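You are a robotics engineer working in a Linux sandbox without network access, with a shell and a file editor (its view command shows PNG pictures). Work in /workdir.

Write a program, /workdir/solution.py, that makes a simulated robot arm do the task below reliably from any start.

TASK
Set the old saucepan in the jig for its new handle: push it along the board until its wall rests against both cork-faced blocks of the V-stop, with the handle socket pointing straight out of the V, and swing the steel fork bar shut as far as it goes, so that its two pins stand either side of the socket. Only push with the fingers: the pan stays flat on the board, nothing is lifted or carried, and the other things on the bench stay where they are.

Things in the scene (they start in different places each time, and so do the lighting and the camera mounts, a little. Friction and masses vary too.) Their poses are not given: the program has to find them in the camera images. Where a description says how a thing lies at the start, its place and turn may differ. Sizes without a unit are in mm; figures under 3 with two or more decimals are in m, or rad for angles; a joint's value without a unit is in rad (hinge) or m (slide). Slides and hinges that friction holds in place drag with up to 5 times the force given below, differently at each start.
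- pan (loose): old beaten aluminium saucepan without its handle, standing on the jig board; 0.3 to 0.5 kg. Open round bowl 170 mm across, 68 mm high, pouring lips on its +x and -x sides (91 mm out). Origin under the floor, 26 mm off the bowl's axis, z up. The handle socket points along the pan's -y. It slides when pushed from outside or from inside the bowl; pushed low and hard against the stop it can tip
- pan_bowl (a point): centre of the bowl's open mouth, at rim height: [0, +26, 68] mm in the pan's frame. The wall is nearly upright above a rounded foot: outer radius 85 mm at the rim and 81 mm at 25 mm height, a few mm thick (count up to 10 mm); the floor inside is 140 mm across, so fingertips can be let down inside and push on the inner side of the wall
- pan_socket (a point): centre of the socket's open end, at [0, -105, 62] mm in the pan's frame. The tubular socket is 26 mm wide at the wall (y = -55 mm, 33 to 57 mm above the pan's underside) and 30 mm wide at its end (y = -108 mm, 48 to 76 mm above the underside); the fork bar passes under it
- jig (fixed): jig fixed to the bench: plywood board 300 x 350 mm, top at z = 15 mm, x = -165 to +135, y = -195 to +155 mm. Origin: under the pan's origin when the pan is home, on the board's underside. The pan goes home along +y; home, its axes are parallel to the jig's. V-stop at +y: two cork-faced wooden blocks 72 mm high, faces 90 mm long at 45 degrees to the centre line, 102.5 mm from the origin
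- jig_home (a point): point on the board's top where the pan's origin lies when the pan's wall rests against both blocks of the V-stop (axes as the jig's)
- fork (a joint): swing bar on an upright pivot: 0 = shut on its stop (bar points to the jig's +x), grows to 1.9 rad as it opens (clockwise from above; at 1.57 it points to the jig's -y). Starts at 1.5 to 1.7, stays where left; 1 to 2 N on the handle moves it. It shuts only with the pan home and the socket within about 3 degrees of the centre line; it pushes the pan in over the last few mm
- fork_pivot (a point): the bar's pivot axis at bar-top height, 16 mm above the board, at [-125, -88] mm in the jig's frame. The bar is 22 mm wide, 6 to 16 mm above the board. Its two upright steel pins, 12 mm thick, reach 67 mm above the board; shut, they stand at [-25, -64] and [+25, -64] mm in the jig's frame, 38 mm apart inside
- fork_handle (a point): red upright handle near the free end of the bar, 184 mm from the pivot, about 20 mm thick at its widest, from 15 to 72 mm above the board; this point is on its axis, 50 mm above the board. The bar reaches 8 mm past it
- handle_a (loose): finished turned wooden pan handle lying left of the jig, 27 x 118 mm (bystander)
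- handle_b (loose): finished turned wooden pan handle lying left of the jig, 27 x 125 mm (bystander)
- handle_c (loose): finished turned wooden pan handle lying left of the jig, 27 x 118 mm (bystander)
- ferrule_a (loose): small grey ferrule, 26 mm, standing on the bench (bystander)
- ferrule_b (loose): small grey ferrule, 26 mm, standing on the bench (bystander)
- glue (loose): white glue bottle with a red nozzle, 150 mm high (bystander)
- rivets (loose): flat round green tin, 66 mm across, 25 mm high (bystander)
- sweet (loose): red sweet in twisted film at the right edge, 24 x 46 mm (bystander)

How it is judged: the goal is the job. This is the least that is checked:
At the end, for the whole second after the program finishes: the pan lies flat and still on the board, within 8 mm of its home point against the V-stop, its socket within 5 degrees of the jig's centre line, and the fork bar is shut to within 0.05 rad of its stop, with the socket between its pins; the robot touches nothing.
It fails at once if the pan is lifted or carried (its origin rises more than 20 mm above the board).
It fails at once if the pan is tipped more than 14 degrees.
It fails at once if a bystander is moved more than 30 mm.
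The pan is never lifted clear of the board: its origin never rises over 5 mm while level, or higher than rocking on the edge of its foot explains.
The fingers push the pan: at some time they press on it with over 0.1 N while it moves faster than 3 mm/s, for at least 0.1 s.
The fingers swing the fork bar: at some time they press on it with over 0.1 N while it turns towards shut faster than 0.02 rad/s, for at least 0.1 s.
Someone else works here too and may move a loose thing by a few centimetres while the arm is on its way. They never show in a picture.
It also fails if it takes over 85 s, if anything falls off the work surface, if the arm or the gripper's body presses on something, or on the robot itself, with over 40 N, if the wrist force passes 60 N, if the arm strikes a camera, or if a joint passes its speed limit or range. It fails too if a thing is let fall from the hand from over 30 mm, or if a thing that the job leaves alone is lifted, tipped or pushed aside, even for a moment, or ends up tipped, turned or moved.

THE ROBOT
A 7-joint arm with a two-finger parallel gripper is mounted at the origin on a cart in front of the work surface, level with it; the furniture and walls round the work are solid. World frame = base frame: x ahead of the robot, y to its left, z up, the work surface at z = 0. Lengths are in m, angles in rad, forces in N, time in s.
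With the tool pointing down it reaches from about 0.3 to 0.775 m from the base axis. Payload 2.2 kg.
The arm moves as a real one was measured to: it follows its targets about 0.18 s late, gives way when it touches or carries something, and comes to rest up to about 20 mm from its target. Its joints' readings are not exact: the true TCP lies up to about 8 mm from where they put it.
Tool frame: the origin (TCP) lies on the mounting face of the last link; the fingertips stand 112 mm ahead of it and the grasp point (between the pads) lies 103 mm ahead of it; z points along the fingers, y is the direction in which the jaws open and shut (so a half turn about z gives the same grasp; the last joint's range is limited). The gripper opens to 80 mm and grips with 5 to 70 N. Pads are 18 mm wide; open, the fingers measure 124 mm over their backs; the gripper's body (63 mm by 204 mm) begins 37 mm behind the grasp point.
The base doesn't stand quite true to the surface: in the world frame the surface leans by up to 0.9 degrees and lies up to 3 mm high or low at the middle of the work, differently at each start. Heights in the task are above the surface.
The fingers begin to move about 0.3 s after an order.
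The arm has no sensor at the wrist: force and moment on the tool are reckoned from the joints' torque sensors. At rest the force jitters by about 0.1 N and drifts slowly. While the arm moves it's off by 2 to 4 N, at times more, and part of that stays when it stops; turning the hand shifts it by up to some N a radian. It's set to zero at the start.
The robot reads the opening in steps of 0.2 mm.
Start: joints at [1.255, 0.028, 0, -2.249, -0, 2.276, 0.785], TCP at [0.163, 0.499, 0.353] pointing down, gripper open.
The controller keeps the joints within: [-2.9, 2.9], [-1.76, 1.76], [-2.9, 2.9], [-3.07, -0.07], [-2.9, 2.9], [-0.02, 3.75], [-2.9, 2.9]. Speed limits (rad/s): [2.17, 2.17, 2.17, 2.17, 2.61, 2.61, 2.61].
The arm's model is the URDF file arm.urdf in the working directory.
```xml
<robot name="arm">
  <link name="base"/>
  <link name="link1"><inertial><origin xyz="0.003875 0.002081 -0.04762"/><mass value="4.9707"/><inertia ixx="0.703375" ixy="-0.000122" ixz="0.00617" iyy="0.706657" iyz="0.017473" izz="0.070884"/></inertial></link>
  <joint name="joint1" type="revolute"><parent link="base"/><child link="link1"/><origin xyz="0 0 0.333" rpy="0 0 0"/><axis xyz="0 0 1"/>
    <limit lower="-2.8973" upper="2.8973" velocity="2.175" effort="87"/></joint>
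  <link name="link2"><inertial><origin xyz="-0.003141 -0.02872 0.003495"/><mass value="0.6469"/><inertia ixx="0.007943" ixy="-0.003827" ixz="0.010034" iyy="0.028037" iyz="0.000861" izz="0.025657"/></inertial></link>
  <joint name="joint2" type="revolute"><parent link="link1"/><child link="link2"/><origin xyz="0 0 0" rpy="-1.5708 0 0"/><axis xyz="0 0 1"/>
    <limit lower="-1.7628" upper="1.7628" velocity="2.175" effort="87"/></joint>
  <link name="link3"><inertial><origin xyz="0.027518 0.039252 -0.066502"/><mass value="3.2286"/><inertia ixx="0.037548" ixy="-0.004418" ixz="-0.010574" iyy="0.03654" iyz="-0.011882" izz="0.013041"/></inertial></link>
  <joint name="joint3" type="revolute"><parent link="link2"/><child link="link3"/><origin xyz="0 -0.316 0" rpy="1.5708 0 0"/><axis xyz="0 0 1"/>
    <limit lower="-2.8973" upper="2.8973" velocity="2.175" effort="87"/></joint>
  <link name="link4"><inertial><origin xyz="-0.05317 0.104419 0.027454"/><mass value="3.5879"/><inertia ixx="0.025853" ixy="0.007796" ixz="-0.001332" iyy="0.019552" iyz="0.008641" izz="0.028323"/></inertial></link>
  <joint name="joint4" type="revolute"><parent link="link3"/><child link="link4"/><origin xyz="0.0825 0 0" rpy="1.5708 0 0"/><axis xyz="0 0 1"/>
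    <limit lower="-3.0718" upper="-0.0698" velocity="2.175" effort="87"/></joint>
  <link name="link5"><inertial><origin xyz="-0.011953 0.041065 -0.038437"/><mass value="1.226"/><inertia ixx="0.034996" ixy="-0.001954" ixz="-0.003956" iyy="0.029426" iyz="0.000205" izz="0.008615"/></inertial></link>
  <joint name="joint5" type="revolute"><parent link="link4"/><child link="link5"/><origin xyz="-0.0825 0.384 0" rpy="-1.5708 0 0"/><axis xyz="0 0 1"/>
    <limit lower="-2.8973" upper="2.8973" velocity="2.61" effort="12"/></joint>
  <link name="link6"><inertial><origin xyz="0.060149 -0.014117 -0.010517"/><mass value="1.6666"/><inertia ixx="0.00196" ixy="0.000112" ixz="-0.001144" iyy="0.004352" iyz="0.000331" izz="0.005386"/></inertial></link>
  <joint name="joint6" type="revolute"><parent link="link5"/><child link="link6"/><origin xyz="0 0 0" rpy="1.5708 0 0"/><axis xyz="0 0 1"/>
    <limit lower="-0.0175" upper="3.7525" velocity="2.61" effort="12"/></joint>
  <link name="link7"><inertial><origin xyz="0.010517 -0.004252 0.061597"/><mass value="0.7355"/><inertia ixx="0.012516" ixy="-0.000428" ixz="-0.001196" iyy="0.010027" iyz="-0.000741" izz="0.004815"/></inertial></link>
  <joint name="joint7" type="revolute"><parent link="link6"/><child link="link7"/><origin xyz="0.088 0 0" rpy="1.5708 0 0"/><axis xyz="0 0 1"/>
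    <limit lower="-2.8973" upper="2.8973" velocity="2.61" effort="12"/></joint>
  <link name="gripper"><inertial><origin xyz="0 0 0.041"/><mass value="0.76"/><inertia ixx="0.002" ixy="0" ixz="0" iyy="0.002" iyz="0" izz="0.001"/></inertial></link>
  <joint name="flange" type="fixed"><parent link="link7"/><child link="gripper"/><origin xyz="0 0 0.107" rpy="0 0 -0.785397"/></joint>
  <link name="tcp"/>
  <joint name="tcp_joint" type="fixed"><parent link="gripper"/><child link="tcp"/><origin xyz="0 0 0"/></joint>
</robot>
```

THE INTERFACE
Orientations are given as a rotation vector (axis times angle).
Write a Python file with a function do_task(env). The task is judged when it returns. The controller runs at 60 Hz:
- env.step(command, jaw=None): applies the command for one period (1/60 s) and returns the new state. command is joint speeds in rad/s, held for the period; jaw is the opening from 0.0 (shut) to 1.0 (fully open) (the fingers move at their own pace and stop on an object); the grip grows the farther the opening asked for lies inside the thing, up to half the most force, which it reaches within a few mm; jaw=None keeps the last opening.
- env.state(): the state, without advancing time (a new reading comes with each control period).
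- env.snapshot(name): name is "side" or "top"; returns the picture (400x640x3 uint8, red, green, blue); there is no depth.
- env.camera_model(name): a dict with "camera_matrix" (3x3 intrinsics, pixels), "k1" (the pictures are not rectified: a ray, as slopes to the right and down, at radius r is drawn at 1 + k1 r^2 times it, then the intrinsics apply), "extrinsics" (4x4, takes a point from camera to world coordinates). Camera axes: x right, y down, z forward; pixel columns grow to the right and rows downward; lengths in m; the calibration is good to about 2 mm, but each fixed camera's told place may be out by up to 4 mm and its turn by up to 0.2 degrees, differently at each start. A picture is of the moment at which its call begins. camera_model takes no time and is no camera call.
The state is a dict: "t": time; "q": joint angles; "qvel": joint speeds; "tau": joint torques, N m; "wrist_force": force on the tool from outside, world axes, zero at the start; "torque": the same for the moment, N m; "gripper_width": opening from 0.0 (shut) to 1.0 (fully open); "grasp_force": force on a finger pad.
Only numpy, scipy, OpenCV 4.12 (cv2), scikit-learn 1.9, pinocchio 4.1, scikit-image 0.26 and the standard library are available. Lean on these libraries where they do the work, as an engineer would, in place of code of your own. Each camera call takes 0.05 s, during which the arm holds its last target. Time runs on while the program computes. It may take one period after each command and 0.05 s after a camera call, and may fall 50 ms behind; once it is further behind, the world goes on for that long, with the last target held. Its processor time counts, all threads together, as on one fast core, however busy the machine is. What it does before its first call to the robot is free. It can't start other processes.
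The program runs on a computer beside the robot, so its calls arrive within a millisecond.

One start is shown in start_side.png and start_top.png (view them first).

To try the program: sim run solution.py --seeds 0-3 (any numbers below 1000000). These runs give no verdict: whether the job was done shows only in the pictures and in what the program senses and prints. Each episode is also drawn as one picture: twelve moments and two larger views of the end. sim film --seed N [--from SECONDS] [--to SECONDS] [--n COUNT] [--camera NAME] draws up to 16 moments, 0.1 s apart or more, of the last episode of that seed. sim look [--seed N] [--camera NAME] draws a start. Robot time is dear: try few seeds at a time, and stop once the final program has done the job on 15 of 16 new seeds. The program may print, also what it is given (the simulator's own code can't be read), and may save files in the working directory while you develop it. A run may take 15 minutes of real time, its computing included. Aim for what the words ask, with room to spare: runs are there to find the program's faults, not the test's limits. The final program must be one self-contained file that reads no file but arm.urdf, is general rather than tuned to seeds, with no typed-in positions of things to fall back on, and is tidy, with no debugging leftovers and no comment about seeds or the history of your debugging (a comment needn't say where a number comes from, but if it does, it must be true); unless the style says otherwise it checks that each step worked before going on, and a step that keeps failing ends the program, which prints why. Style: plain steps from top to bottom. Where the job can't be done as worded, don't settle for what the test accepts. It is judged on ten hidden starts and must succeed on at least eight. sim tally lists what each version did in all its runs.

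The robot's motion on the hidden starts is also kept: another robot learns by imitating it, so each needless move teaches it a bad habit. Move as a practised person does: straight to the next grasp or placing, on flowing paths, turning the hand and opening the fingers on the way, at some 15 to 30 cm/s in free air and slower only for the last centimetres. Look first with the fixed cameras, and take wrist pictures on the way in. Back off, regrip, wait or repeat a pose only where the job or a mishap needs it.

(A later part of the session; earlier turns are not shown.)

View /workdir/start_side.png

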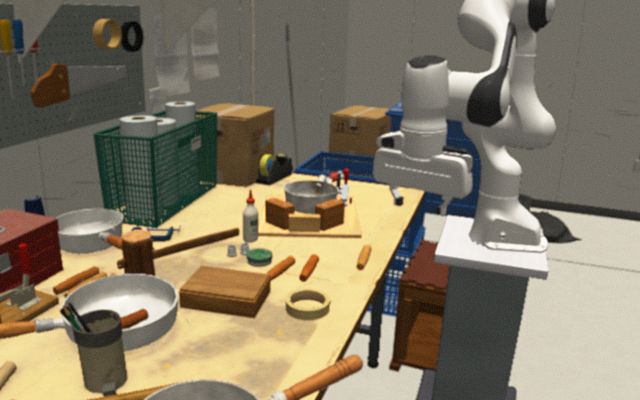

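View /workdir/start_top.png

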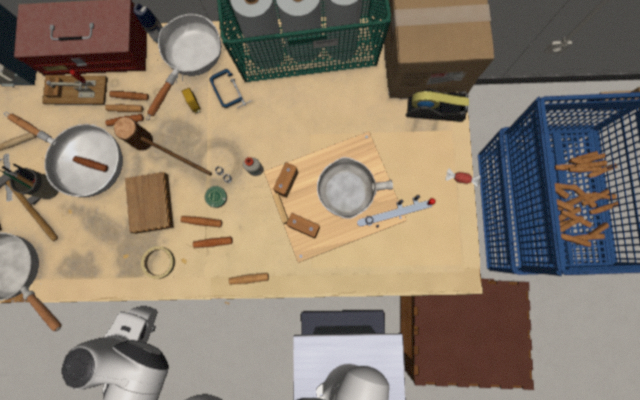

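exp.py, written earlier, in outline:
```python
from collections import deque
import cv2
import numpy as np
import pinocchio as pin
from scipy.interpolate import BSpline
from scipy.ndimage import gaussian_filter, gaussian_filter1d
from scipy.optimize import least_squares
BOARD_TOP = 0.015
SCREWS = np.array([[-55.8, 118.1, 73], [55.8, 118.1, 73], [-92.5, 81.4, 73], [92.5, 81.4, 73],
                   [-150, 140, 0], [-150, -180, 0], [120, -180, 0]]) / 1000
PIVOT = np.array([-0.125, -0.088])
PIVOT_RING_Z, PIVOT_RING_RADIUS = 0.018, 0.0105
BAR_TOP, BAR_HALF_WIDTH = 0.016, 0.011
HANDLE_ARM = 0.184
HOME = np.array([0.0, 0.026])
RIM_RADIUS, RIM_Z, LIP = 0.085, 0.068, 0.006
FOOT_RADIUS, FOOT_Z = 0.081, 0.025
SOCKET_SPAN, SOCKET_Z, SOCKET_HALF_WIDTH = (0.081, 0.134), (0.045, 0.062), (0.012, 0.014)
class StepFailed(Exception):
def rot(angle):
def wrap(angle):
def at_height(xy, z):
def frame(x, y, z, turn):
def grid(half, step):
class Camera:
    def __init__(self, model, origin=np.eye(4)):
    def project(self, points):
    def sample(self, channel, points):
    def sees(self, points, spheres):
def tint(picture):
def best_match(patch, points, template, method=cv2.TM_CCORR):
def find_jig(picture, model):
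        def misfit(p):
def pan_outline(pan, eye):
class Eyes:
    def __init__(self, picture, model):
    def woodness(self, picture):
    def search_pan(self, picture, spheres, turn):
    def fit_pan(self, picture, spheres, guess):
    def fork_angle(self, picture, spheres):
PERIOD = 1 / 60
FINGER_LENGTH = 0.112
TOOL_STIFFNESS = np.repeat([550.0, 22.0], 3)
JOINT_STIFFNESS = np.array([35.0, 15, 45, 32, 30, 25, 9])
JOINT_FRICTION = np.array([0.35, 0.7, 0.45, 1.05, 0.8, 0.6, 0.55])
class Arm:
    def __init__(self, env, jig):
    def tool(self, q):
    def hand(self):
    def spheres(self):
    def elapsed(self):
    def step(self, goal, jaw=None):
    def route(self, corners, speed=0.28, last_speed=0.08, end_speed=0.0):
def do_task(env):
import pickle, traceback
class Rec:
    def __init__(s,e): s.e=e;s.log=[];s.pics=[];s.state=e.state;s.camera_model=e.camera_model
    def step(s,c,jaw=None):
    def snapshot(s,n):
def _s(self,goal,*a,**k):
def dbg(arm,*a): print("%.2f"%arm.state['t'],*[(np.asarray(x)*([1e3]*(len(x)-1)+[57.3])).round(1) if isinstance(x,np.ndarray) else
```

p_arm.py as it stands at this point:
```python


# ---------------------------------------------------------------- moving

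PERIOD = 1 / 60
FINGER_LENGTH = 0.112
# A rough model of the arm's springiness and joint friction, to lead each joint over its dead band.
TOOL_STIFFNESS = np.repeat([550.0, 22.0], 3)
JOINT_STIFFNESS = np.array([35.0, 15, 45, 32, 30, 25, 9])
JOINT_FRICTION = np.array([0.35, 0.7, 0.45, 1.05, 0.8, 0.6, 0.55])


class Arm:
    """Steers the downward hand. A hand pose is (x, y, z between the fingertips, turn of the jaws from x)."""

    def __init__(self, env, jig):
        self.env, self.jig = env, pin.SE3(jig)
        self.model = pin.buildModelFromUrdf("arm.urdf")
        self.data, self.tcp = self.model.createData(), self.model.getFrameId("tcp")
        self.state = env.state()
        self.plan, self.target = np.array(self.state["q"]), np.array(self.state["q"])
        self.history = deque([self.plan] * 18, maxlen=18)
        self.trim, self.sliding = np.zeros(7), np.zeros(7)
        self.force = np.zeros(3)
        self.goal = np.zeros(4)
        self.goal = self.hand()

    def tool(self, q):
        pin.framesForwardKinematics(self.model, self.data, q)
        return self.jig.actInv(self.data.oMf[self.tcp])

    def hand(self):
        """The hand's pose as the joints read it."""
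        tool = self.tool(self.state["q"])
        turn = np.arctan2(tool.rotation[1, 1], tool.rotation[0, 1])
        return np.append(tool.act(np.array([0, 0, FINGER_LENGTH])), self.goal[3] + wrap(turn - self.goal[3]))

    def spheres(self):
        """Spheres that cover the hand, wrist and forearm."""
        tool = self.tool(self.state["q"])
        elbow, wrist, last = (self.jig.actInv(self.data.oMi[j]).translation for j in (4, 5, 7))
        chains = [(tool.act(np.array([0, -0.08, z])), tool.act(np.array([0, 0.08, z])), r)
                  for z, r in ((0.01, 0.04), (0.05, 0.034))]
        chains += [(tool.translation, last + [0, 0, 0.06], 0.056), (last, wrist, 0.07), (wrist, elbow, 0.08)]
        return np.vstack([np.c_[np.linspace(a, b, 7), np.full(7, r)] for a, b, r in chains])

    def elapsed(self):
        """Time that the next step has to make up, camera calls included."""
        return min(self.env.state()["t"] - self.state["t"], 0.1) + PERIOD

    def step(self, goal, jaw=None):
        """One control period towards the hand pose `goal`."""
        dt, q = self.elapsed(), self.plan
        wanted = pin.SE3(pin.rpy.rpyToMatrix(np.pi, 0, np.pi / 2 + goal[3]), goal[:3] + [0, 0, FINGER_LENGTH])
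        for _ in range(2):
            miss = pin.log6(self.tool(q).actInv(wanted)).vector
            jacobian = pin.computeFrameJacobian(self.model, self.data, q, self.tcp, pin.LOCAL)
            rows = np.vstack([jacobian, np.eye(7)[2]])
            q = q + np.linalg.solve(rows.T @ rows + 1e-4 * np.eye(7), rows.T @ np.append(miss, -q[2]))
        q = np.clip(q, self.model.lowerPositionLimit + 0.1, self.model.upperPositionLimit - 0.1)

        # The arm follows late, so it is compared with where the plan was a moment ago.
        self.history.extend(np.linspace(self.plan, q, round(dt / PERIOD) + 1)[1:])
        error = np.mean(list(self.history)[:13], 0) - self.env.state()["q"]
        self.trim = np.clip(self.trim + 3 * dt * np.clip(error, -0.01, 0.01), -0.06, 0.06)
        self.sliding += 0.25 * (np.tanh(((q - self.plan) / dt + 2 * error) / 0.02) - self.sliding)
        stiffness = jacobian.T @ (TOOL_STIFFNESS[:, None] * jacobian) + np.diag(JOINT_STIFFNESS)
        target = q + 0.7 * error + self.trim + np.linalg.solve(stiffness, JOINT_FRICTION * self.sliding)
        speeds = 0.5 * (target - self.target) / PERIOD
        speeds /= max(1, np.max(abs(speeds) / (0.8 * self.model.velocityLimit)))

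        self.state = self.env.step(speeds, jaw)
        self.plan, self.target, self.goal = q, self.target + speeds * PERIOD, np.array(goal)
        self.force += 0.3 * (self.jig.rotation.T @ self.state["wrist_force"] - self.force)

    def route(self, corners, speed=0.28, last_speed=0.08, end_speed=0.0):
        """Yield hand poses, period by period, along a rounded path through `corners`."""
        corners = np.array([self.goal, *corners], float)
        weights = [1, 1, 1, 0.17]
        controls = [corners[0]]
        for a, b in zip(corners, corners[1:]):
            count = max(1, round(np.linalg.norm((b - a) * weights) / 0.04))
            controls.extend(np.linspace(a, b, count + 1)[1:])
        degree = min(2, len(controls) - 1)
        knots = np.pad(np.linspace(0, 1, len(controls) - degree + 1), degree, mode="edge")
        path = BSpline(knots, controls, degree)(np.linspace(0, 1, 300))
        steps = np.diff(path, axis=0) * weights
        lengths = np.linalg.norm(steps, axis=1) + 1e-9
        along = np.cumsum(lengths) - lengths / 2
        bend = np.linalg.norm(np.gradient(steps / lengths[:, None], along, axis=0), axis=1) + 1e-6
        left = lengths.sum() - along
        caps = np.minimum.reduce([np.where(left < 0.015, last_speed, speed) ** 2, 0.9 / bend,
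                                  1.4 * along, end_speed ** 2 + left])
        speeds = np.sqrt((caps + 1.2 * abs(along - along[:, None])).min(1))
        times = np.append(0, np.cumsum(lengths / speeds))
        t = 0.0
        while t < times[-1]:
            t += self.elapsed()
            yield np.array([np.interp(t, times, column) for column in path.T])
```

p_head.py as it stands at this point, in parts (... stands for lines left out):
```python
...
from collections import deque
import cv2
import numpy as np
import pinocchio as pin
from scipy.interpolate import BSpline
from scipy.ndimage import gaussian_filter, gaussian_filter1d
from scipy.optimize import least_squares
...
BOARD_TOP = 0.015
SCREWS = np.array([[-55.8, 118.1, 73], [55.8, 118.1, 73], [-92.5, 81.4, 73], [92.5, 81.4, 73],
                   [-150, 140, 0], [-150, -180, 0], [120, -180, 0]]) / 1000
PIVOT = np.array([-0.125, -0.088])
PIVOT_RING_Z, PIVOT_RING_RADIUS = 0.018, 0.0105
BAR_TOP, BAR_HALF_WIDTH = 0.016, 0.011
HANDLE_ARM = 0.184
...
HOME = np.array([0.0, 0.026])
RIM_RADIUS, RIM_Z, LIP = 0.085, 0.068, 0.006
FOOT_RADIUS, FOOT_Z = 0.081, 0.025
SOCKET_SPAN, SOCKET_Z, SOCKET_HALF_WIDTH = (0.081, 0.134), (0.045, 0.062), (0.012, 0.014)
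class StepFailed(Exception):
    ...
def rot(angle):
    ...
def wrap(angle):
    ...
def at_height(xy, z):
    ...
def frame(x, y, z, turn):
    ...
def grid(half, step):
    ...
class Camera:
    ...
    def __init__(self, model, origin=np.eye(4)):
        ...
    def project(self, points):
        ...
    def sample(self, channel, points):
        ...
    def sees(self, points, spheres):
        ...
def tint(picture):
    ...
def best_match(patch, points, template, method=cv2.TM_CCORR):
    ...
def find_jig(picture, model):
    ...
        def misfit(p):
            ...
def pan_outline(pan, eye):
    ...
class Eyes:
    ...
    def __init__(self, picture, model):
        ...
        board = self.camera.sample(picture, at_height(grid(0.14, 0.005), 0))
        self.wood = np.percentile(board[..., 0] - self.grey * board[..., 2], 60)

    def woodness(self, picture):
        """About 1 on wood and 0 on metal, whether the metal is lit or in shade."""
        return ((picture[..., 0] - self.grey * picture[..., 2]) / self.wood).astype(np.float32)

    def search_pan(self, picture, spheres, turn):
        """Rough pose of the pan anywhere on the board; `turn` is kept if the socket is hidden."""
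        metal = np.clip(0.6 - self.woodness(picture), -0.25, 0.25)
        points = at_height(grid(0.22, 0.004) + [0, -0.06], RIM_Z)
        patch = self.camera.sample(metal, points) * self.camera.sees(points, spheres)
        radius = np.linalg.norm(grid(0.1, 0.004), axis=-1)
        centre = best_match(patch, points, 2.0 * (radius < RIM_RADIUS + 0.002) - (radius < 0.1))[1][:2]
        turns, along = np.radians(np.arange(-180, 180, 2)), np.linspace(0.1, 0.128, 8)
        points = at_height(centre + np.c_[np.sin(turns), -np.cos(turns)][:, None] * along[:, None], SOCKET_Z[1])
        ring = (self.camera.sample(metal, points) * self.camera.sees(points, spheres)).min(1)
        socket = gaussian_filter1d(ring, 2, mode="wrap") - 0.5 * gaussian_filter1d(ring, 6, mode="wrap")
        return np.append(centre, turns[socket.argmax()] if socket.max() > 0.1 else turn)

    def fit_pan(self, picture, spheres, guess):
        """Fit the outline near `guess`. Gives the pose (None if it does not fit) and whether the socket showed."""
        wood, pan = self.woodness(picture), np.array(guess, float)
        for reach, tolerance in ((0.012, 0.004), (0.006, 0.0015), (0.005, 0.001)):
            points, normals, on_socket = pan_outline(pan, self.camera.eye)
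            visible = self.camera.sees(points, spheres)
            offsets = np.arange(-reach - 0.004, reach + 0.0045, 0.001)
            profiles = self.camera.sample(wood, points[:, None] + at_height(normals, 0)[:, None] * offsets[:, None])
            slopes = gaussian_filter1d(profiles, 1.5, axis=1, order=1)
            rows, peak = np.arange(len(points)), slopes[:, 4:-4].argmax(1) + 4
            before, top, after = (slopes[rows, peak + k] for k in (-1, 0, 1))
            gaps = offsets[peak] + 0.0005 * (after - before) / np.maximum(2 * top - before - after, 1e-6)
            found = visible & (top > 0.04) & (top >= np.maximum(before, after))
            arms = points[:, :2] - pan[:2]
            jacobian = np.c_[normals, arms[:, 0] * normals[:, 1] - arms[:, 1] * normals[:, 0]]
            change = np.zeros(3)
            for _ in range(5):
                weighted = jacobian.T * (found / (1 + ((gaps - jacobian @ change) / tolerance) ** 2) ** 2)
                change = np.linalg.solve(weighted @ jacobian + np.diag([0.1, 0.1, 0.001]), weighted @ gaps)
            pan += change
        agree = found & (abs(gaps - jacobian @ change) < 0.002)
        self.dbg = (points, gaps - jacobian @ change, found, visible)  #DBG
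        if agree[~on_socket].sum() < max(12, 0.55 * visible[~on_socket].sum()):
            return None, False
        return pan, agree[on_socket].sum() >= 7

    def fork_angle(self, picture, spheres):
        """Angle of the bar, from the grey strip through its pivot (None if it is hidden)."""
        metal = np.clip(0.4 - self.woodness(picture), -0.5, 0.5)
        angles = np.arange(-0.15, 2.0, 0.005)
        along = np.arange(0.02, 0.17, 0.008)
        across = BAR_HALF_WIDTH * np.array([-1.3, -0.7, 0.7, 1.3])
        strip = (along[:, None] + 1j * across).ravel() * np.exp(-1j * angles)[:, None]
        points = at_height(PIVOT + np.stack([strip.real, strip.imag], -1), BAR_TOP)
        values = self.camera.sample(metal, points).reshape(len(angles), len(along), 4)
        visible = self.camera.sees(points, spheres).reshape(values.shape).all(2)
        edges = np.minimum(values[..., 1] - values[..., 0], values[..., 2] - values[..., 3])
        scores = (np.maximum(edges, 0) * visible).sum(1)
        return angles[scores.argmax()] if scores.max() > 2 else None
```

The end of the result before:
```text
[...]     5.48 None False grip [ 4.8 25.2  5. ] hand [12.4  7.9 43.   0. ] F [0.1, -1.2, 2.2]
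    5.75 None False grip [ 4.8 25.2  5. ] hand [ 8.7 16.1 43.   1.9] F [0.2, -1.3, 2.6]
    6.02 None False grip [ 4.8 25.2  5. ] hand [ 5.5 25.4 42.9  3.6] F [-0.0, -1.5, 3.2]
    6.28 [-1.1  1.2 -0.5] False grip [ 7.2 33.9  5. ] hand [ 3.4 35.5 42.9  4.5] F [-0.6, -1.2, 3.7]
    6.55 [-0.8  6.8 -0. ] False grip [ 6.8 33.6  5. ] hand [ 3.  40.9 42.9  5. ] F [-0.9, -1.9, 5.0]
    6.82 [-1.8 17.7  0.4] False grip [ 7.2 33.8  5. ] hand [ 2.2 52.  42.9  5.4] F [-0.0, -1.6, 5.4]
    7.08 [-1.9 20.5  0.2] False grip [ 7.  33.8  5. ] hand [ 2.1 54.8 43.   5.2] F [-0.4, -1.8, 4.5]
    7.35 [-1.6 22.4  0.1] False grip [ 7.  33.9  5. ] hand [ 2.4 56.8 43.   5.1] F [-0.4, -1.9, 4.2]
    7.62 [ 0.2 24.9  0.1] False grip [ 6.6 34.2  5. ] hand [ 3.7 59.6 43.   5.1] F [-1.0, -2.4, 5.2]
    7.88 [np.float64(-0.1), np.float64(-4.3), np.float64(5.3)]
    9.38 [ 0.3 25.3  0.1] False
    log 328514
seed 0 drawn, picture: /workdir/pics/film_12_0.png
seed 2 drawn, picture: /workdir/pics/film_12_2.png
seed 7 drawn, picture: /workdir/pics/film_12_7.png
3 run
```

```bash
cd /workdir; cat > show.py <<'E'
import sys,pickle
from exp import *
class Fake:
    def __init__(s,st): s.st=st
    def state(s): return s.st
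def opened(k):
    d=pickle.load(open(f'data/r{k}.pkl','rb'));P=[p for p in d['pics'] if p[0]=='top'];e=Eyes(P[0][2].astype('f4'),d['top']);return d,P,e,Arm(Fake(P[0][1]),e.jig)
if __name__=='__main__':
  rows=[]
  for k in sys.argv[1:]:
    k,*ts=k.split(':');d,P,e,a=opened(k);o=[]
    if ts:P=[p for p in P if float(ts[0])<=p[1]['t']<=float(ts[1])]
    for i in np.linspace(0,len(P)-1,6).round().astype(int):
        a.state=P[i][1];G=at_height(grid(.22,.00135)[::-1]+[0,-.04],.068);im=e.camera.sample(P[i][2],G)
        v=e.camera.sees(G,a.spheres()).astype('u1');cv2.drawContours(im,cv2.findContours(1-v,cv2.RETR_LIST,1)[0],-1,(0,0,255));cv2.putText(im,'%s %.2f'%(k,a.state['t']),(3,14),0,.5,0);o.append(im)
    rows.append(np.hstack(o))
  cv2.imwrite('z.png',np.vstack(rows)[...,::-1])
E
python show.py 335013:3:5 335013:5:11 317731:3:5.3 317731:5.3:11 328514:3:5 328514:5:11
```

View /workdir/z.png

View /workdir/pics/film_12_0.png

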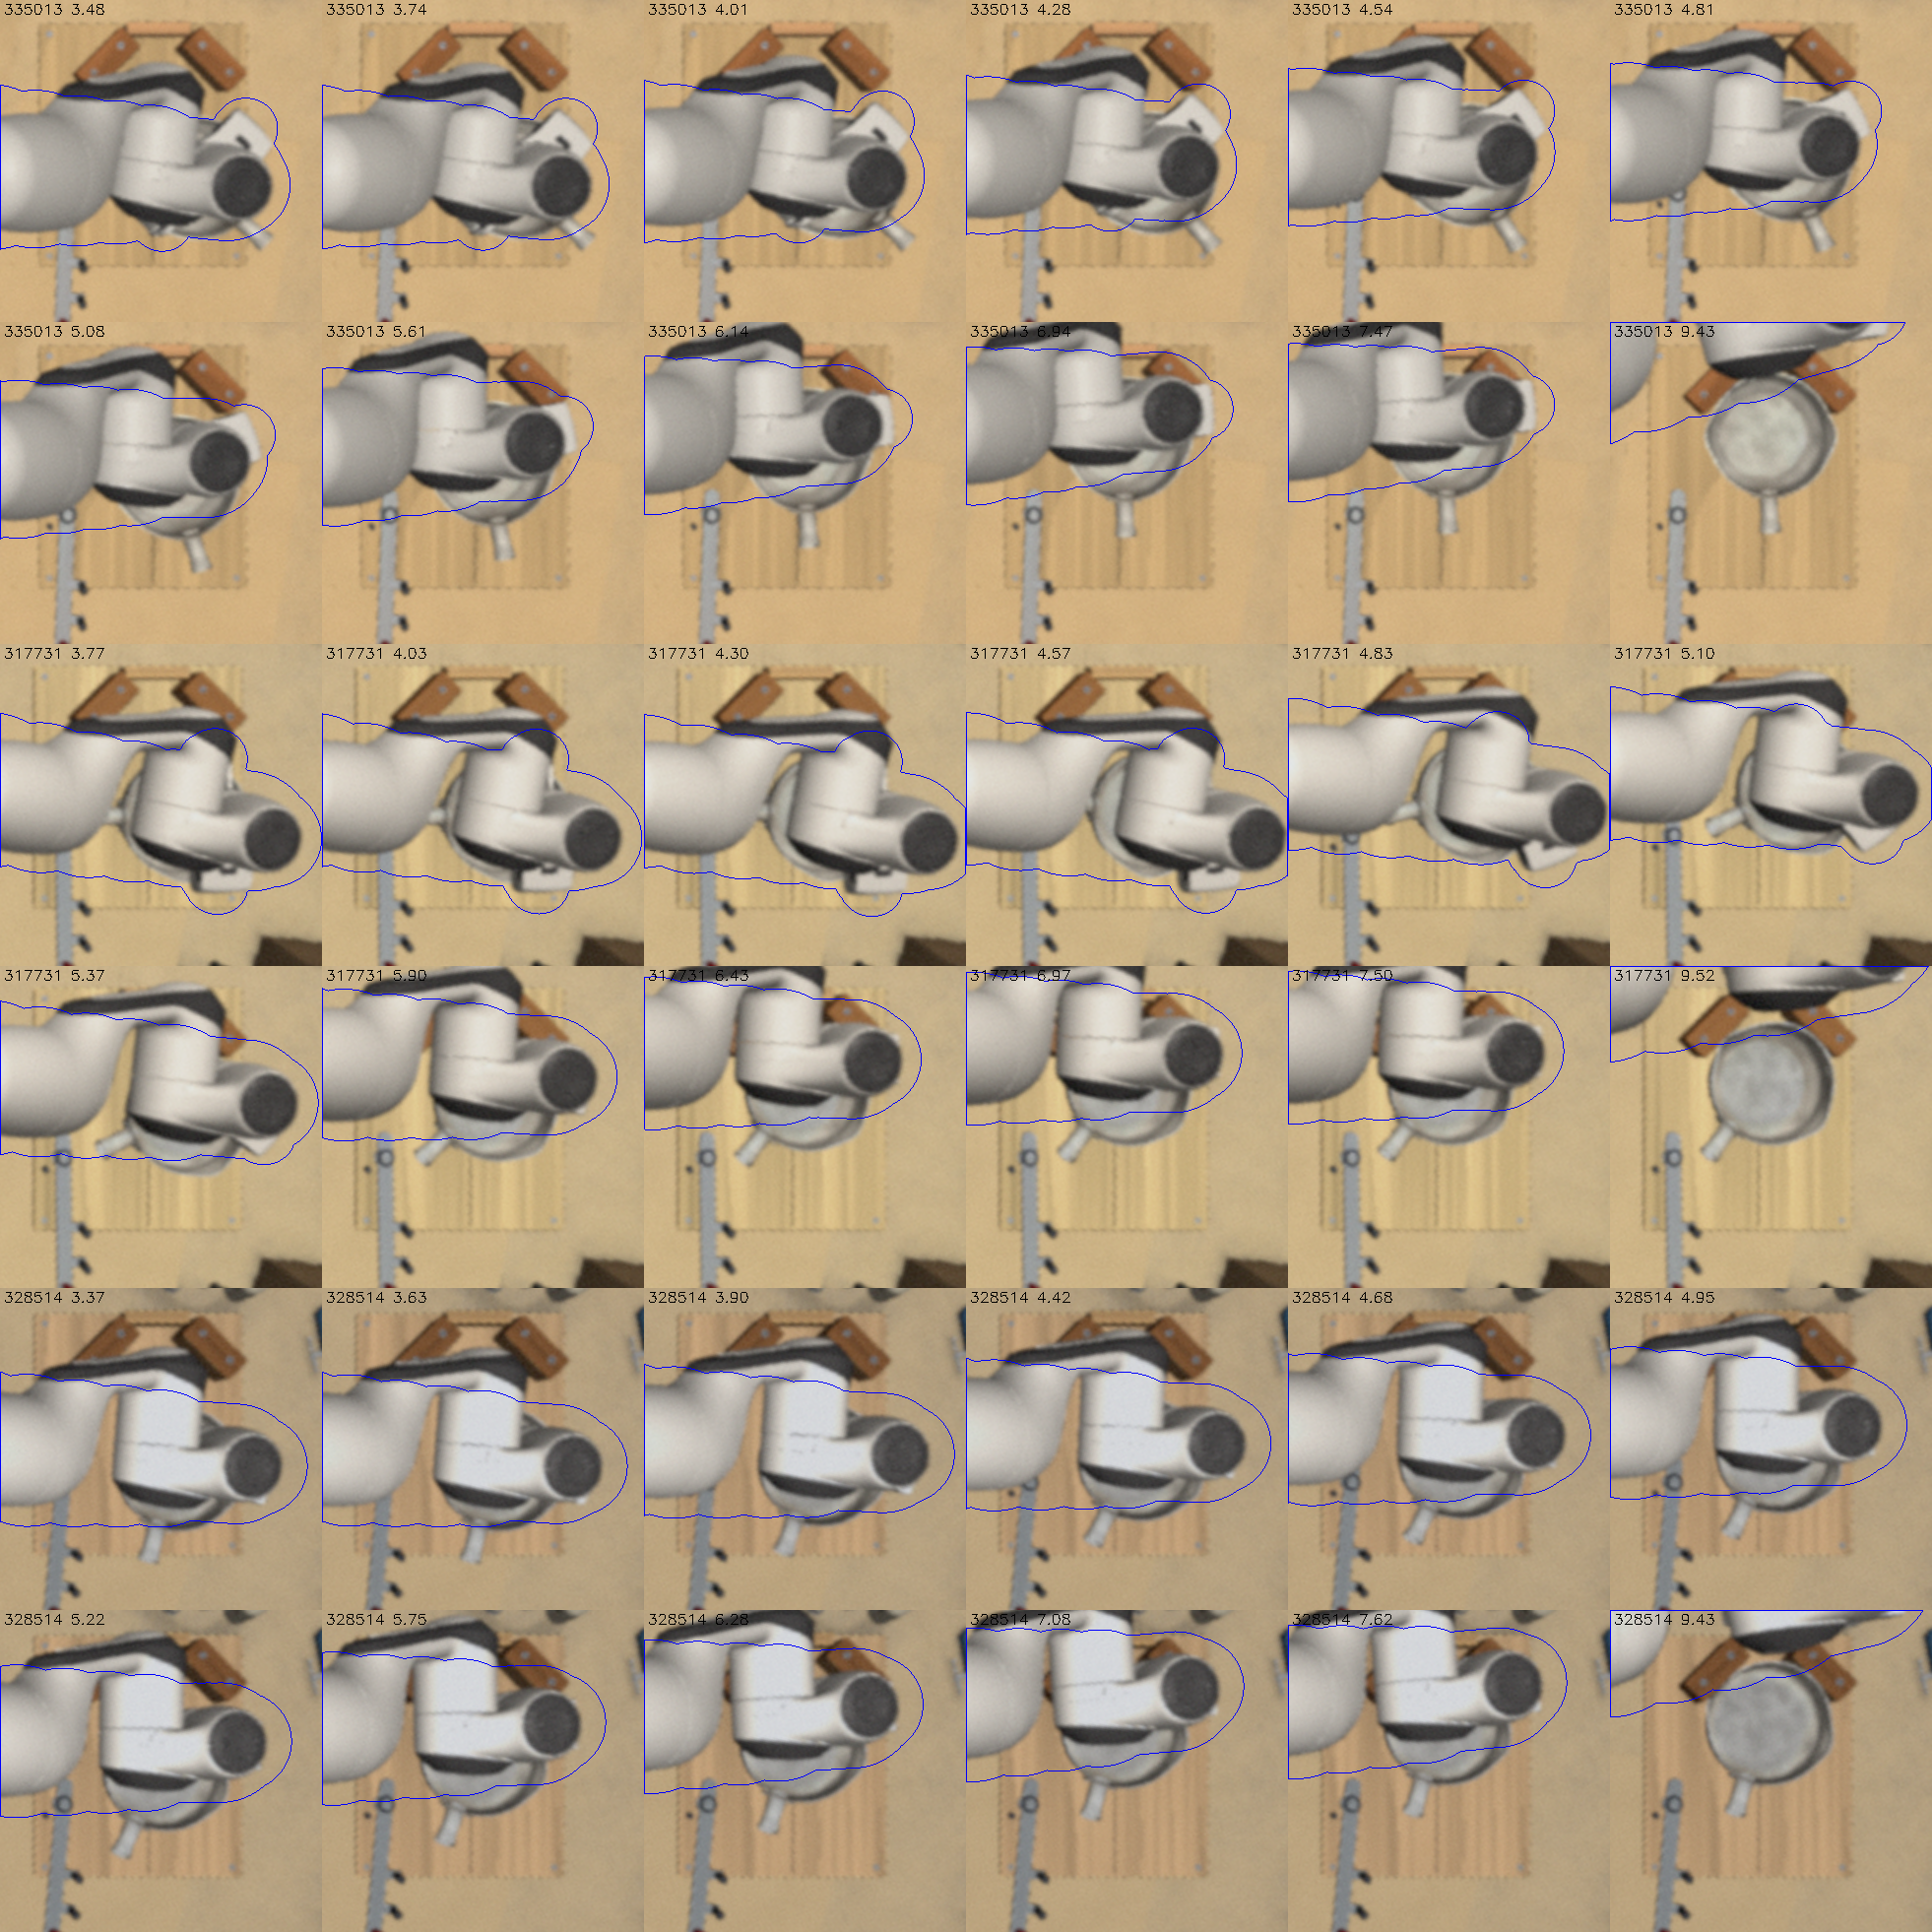

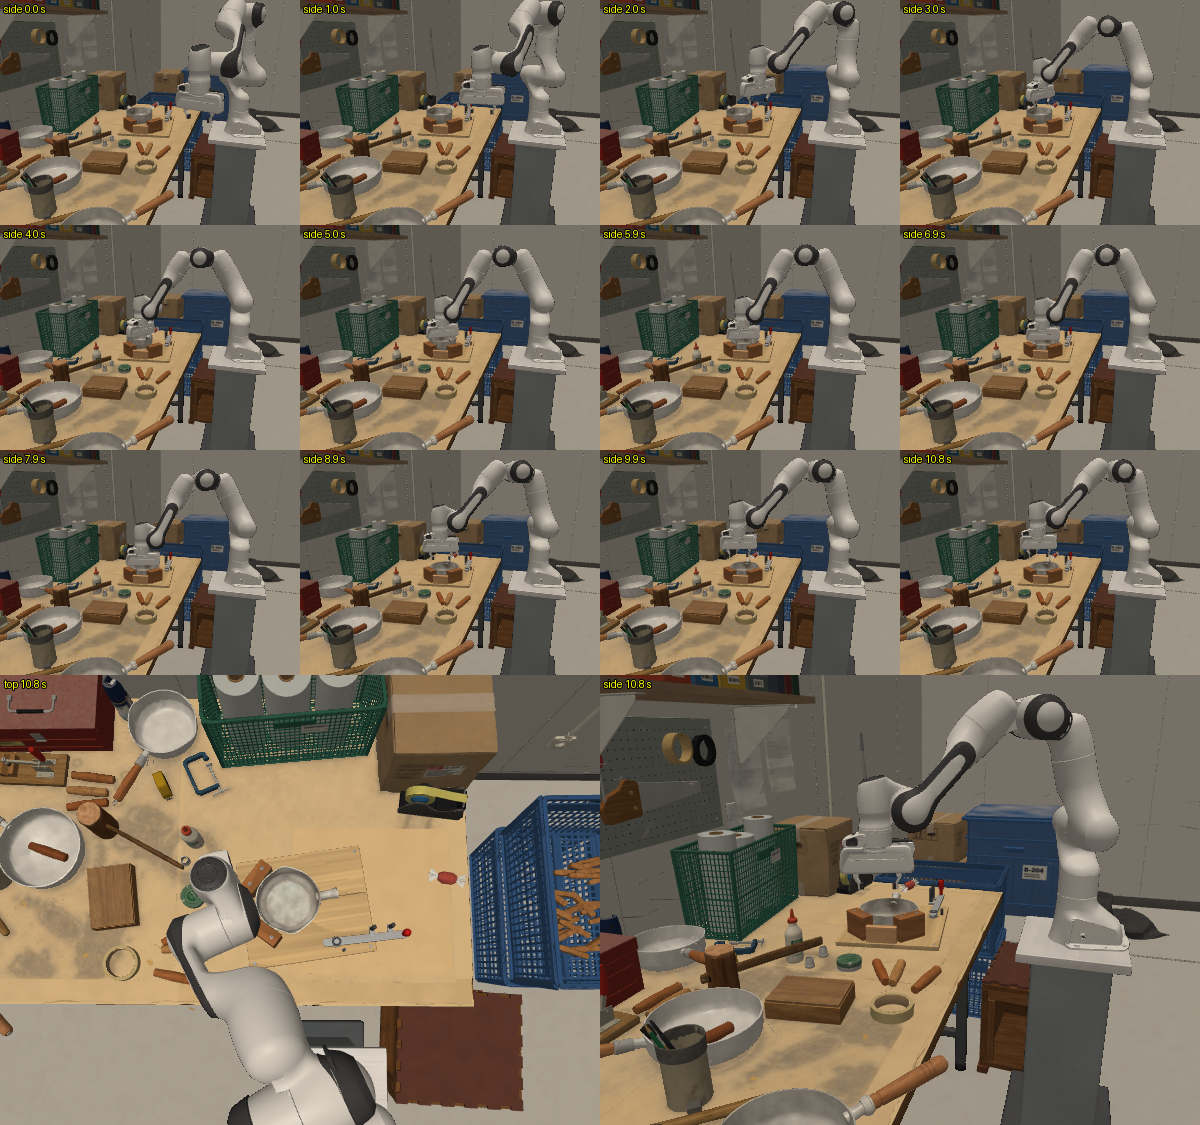

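```bash
cd /workdir; python - <<'E'
s=open('p_arm.py').read()
a=s.index('        tool = self.tool(self.state["q"])\n        elbow');b=s.index('    def elapsed')
s=s[:a]+'''        tool = self.tool(self.state["q"])
        forearm, wrist = self.jig.actInv(self.data.oMi[5]), self.jig.actInv(self.data.oMi[6])
        chains = [(tool, [0, -0.08, 0.015], [0, 0.08, 0.015], 0.037),
                  (tool, [0, -0.085, 0.05], [0, 0.085, 0.05], 0.03),
                  (tool, [0, 0, -0.01], [0, 0, -0.16], 0.048),
                  (wrist, [0, 0, 0.01], [0.088, 0, 0], 0.053),
                  (forearm, [0, 0, 0], [0, 0.085, 0], 0.053),
                  (forearm, [0, 0.085, 0], [0, 0.06, -0.16], 0.045),
                  (forearm, [0, 0, -0.16], [0, 0, -0.4], 0.066)]
        return np.vstack([np.c_[np.linspace(a, b, 7) @ link.rotation.T + link.translation, np.full(7, radius)]
                          for link, a, b, radius in chains])

'''+s[b:]
open('p_arm.py','w').write(s)
s=open('p_head.py').read()
a=s.index('    def search_pan');b=s.index('    def fit_pan')
s=s[:a]+'''    def search_bowl(self, wood, spheres, near, reach):
        """Rough place of the bowl within `reach` of `near`: where a circle has metal inside and wood outside."""
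        around = np.radians(np.arange(0, 360, 6))
        normals = np.c_[np.cos(around), np.sin(around)]
        step, count = 0.003, round(reach / 0.003)
        points = at_height(near + grid(step * (count + 32), step), RIM_Z)
        patch, visible = np.clip(self.camera.sample(wood, points), 0, 0.8), self.camera.sees(points, spheres)
        score = 0
        for normal in normals:
            inner, outer = (np.s_[row:row + 2 * count + 1, col:col + 2 * count + 1] for col, row in
                            (32 + np.round(normal * (RIM_RADIUS + d) / step).astype(int) for d in (-0.004, 0.007)))
            score = score + (patch[outer] - 2 * patch[inner]) * (visible[inner] & visible[outer])
        return points[32:-32, 32:-32, :2].reshape(-1, 2)[score.argmax()]

    def search_socket(self, wood, spheres, centre):
        """Rough turn of the pan: the direction of a metal strip with wood beside it (None if hidden)."""
        turns = np.radians(np.arange(-180, 180, 2))
        across = np.array([-0.019, -0.006, 0.006, 0.019])
        strip = (across - 1j * np.linspace(0.098, 0.126, 5)[:, None]).ravel() * np.exp(1j * turns)[:, None]
        points = at_height(centre + np.stack([strip.real, strip.imag], -1), np.mean(SOCKET_Z))
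        scores = self.strip_scores(wood, spheres, points)
        return turns[scores.argmax()] if scores.max() > 1.0 else None

    def strip_scores(self, wood, spheres, points):
        """For each row of points, how well its groups of four read wood, metal, metal, wood."""
        values = np.clip(self.camera.sample(wood, points), -0.2, 1).reshape(len(points), -1, 4)
        visible = self.camera.sees(points, spheres).reshape(values.shape).all(2)
        edges = np.minimum(values[..., 0] - values[..., 1], values[..., 3] - values[..., 2])
        return (np.maximum(edges, 0) * visible).sum(1)

    def find_pan(self, wood, spheres, near, reach):
        """The pan's pose, searched for within `reach` of `near` (None if too little of it shows)."""
        centre = self.search_bowl(wood, spheres, near, reach)
        turn = self.search_socket(wood, spheres, centre)
        return None if turn is None else self.fit_pan(wood, spheres, np.append(centre, turn))

'''+s[b:]
s=s.replace('''    def fit_pan(self, picture, spheres, guess):
        """Fit the outline near `guess`. Gives the pose (None if it does not fit) and whether the socket showed."""
        wood, pan = self.woodness(picture), np.array(guess, float)''','''    def fit_pan(self, wood, spheres, guess):
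        """Fit the pan's outline to the edges near `guess` (None if too little of it fits)."""
        pan = np.array(guess)''')
s=s.replace('''        if agree[~on_socket].sum() < max(12, 0.55 * visible[~on_socket].sum()):
            return None, False
        return pan, agree[on_socket].sum() >= 7''','''        if agree[~on_socket].sum() < max(10, 0.55 * visible[~on_socket].sum()) or agree[on_socket].sum() < 8:
            return None
        return pan''')
s=s.replace('''    def fork_angle(self, picture, spheres):''','''    def fork_angle(self, wood, spheres):''').replace('''        metal = np.clip(0.4 - self.woodness(picture), -0.5, 0.5)\n''','')
a=s.index('        values = self.camera.sample(metal, points).reshape(len(angles)');b=s.index('        return angles[')
s=s[:a]+'        scores = self.strip_scores(wood, spheres, points)\n'+s[b:]
open('p_head.py','w').write(s)
E
cat p_head.py p_arm.py p_exp.py p_dev.py > exp.py
cat > trk.py <<'E'
from show import *
import time
np.set_printoptions(suppress=True,precision=1)
for k in sys.argv[1:]:
    d,P,e,a=opened(k);print(k)
    for i,(_,st,im) in enumerate(P):
        a.state=st;h=a.hand();t=time.time();w=e.woodness(im)
        p=e.find_pan(w,a.spheres(),*((np.array([0,-.05]),.1) if h[2]>.06 else (h[:2]-rot(h[3])@[0,.025],.03)))
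        print('%.2f'%st['t'],h*[1e3,1e3,1e3,57.3],*(['-'] if p is None else [p*[1e3,1e3,57.3],'grip',(h[:2]-p[:2])@rot(h[3])*1e3,round((h[3]-p[2])*57.3,1),e.dbg[2].sum()]),round(time.time()-t,3),e.fork_angle(w,a.spheres()))
E
OMP_NUM_THREADS=1 python trk.py 335013 317731 328514; python show.py 335013:3:11 317731:3:7 328514:3:11
```

View /workdir/z.png

```text
335013
0.00 [-313.6  469.5  219.9  -26.9] [ 50.2 -63.5  47. ] grip [-565.6  310.9] -73.9 103 0.011 1.6050000000000018
3.48 [ 41.7 -53.8  45.9  47.4] [ 50.5 -63.6  47.1] grip [ 1.2 13.1] 0.3 33 0.004 1.6050000000000018
3.74 [ 41.2 -53.7  37.9  47.3] [ 51.1 -63.6  46.9] grip [ 0.6 14. ] 0.4 33 0.004 1.6050000000000018
4.01 [ 33.8 -44.3  39.9  47.1] [ 48.5 -62.7  46.6] grip [ 3.4 23.3] 0.5 37 0.004 1.6050000000000018
4.28 [ 23.4 -32.1  40.8  44.2] [ 39.4 -56.7  38.6] grip [ 5.7 28.8] 5.6 41 0.004 1.6050000000000018
4.54 [ 18.4 -18.6  41.4  35.9] [ 30.2 -45.8  30.7] grip [ 6.5 29. ] 5.2 47 0.004 1.6050000000000018
4.81 [18.7 -9.7 41.4 27.4] [ 26.5 -39.   22.6] grip [ 6.5 29.6] 4.8 47 0.004 1.6050000000000018
5.08 [19.1 -2.3 42.1 20.1] [ 23.2 -32.9  15.1] grip [ 6.7 30.2] 5.0 46 0.004 1.6050000000000018
5.34 [17.7  9.2 42.2 15.3] [ 19.4 -21.7  10.4] grip [ 6.5 30.2] 4.9 47 0.004 1.6050000000000018
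5.61 [11.2 17.5 42.1 13.4] [ 12.1 -13.8   8.6] grip [ 6.4 30.7] 4.8 47 0.004 1.6050000000000018
5.88 [ 7.  27.4 42.4 10.1] [ 6.5 -4.3  5.4] grip [ 6.  31.1] 4.7 47 0.004 1.6050000000000018
6.14 [ 5.8 36.4 42.3  6.6] [3.2 4.8 1.4] grip [ 6.3 31.1] 5.2 48 0.004 1.6050000000000018
6.41 [ 4.4 43.6 42.3  4.8] [ 0.9 11.7 -0.1] grip [ 6.2 31.6] 4.9 48 0.004 1.6050000000000018
6.67 [ 4.1 47.4 42.3  4.8] [ 0.5 15.8 -0.2] grip [ 6.2 31.1] 4.9 49 0.004 1.6050000000000018
6.94 [ 3.8 51.5 42.3  4.8] [ 0.1 19.5 -0.1] grip [ 6.3 31.6] 4.9 49 0.004 1.6050000000000018
7.21 [ 3.6 53.5 42.3  4.8] [ 0.2 21.5 -0.2] grip [ 6.1 31.6] 5.0 49 0.004 1.6050000000000018
7.47 [ 3.3 56.7 42.3  4.9] [-0.1 24.5  0.1] grip [ 6.1 31.8] 4.8 49 0.004 1.6050000000000018
9.38 [  3.1 159.  172.5   5. ] [-0.1 25.3  0.4] grip [ 14.8 132.9] 4.6 89 0.005 1.6050000000000018
9.43 [  2.8 160.1 172.5   5.1] [-0.2 25.2  0.4] grip [ 14.9 134.1] 4.7 90 0.006 1.6050000000000018
317731
0.00 [-415.5  533.9  221.7  -28.5] [ 34.7 -56.5 -89.8] grip [-677.2  304.6] 61.3 103 0.006 1.5600000000000016
3.77 [ 49.  -54.7  45.2 -89.6] - 0.003 1.5600000000000016
4.03 [ 50.8 -55.3  38.  -89.7] - 0.003 1.5600000000000016
4.30 [ 62.8 -57.5  43.7 -89.7] - 0.003 1.5600000000000016
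4.57 [ 72.1 -54.   42.2 -84.5] - 0.003 1.5600000000000016
4.83 [ 73.9 -27.1  40.3 -68. ] - 0.003 1.5600000000000016
5.10 [ 62.3  -6.8  40.4 -52.8] - 0.003 1.5600000000000016
5.37 [ 49.8   7.2  42.6 -38.9] - 0.003 1.5600000000000016
5.63 [ 37.   24.1  43.  -26.1] [ 30.2  -9.9 -59.6] grip [-8.9 33.5] 33.5 48 0.004 1.5600000000000016
5.90 [ 23.7  35.1  44.7 -15.1] [ 21.5  -3.1 -52. ] grip [-7.8 37.4] 36.9 48 0.004 1.5600000000000016
6.17 [11.8 46.1 45.3 -6.1] [ 12.5   3.9 -46.7] grip [-5.1 41.9] 40.7 50 0.004 1.5600000000000016
6.43 [ 2.8 54.3 44.9 -0.6] [  6.3  10.9 -42.9] grip [-4.  43.3] 42.3 52 0.004 1.5600000000000016
6.70 [ 1.  57.7 44.7  0.3] [  5.2  14.4 -42.1] grip [-4.  43.3] 42.4 52 0.004 1.5600000000000016
6.97 [ 1.  61.4 44.8  0.5] [  5.4  17.8 -41.9] grip [-4.  43.6] 42.4 52 0.004 1.5600000000000016
7.23 [ 0.9 62.1 44.7  0.1] [  5.1  18.3 -42.3] grip [-4.  43.7] 42.4 52 0.004 1.5600000000000016
7.50 [ 0.9 62.9 44.6 -0.1] [  4.7  18.9 -42.7] grip [-4. 44.] 42.6 52 0.004 1.5600000000000016
9.47 [ -0.8 171.4 174.1   0.2] [  3.8  19.4 -41.2] grip [ -4.2 152. ] 41.4 101 0.006 1.5600000000000016
9.52 [ -0.9 171.6 174.    0.2] [  4.   19.4 -41.3] grip [ -4.3 152.2] 41.5 103 0.006 1.5600000000000016
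328514
0.00 [-397.5  442.4  220.3  -31.4] [ 26.8 -67.9 -18.8] grip [-628.   214.7] -12.5 103 0.006 1.6650000000000018
3.37 [ 32.9 -53.8  45.6 -18.5] [ 26.8 -68.3 -18.9] grip [ 1.1 15.7] 0.3 42 0.004 1.6650000000000018
3.63 [ 33.5 -54.3  40.2 -18.7] [ 27.1 -68.3 -19. ] grip [ 1.6 15.3] 0.3 43 0.004 1.6650000000000018
3.90 [ 37.4 -41.3  42.6 -18.9] [ 25.7 -61.9 -23.8] grip [ 4.4 23.3] 5.0 41 0.004 1.6650000000000018
4.15 [ 39.8 -28.8  42.5 -17.2] [ 22.1 -54.6 -30.7] grip [ 9.3 30. ] 13.5 44 0.004 1.6650000000000018
4.42 [ 34.2 -30.3  37.5 -11.4] [ 22.  -54.8 -30.4] grip [ 7.1 26.5] 19.0 44 0.004 1.6650000000000018
4.68 [ 30.  -21.1  43.2  -7.6] [ 20.  -51.9 -31.2] grip [ 5.8 31.8] 23.5 47 0.004 1.6650000000000018
4.95 [ 23.6 -10.4  43.3  -4.7] [ 13.8 -43.8 -30.8] grip [ 7.1 34.1] 26.1 48 0.004 1.6650000000000018
5.22 [17.5 -4.3 43.1 -2.2] [  9.1 -38.2 -28.3] grip [ 7.1 34.3] 26.1 48 0.004 1.6650000000000018
5.48 [12.4  7.9 43.   0. ] [  5.2 -26.  -26. ] grip [ 7.2 33.9] 26.0 49 0.004 1.6650000000000018
5.75 [ 8.7 16.1 43.   1.9] [  2.7 -17.9 -24.1] grip [ 7.2 33.8] 26.1 49 0.004 1.6650000000000018
6.02 [ 5.5 25.4 42.9  3.6] [  0.6  -9.  -22.7] grip [ 7.  34.1] 26.3 50 0.004 1.6650000000000018
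6.28 [ 3.4 35.5 42.9  4.5] [ -1.    1.3 -21.4] grip [ 7.1 33.8] 25.9 50 0.005 1.6650000000000018
6.55 [ 3.  40.9 42.9  5. ] [ -1.1   6.7 -20.9] grip [ 7.1 33.7] 25.9 50 0.004 1.6650000000000018
6.82 [ 2.2 52.  42.9  5.4] [ -1.6  17.9 -20.4] grip [ 7.  33.6] 25.8 50 0.004 1.6650000000000018
7.08 [ 2.1 54.8 43.   5.2] [ -1.8  20.5 -20.8] grip [ 7.  33.8] 26.0 50 0.004 1.6650000000000018
7.35 [ 2.4 56.8 43.   5.1] [ -1.5  22.5 -21. ] grip [ 7.  33.9] 26.1 51 0.005 1.6650000000000018
7.62 [ 3.7 59.6 43.   5.1] [ -0.2  25.  -20.8] grip [ 6.9 34.1] 25.9 51 0.004 1.6650000000000018
9.38 [  6.3 160.1 171.5   5. ] [ -0.1  25.3 -21.2] grip [ 18.  133.7] 26.2 99 0.006 1.6650000000000018
9.43 [  5.9 161.1 171.4   5.1] [  0.   25.4 -20.9] grip [ 17.9 134.6] 26.0 103 0.006 1.6650000000000018
```

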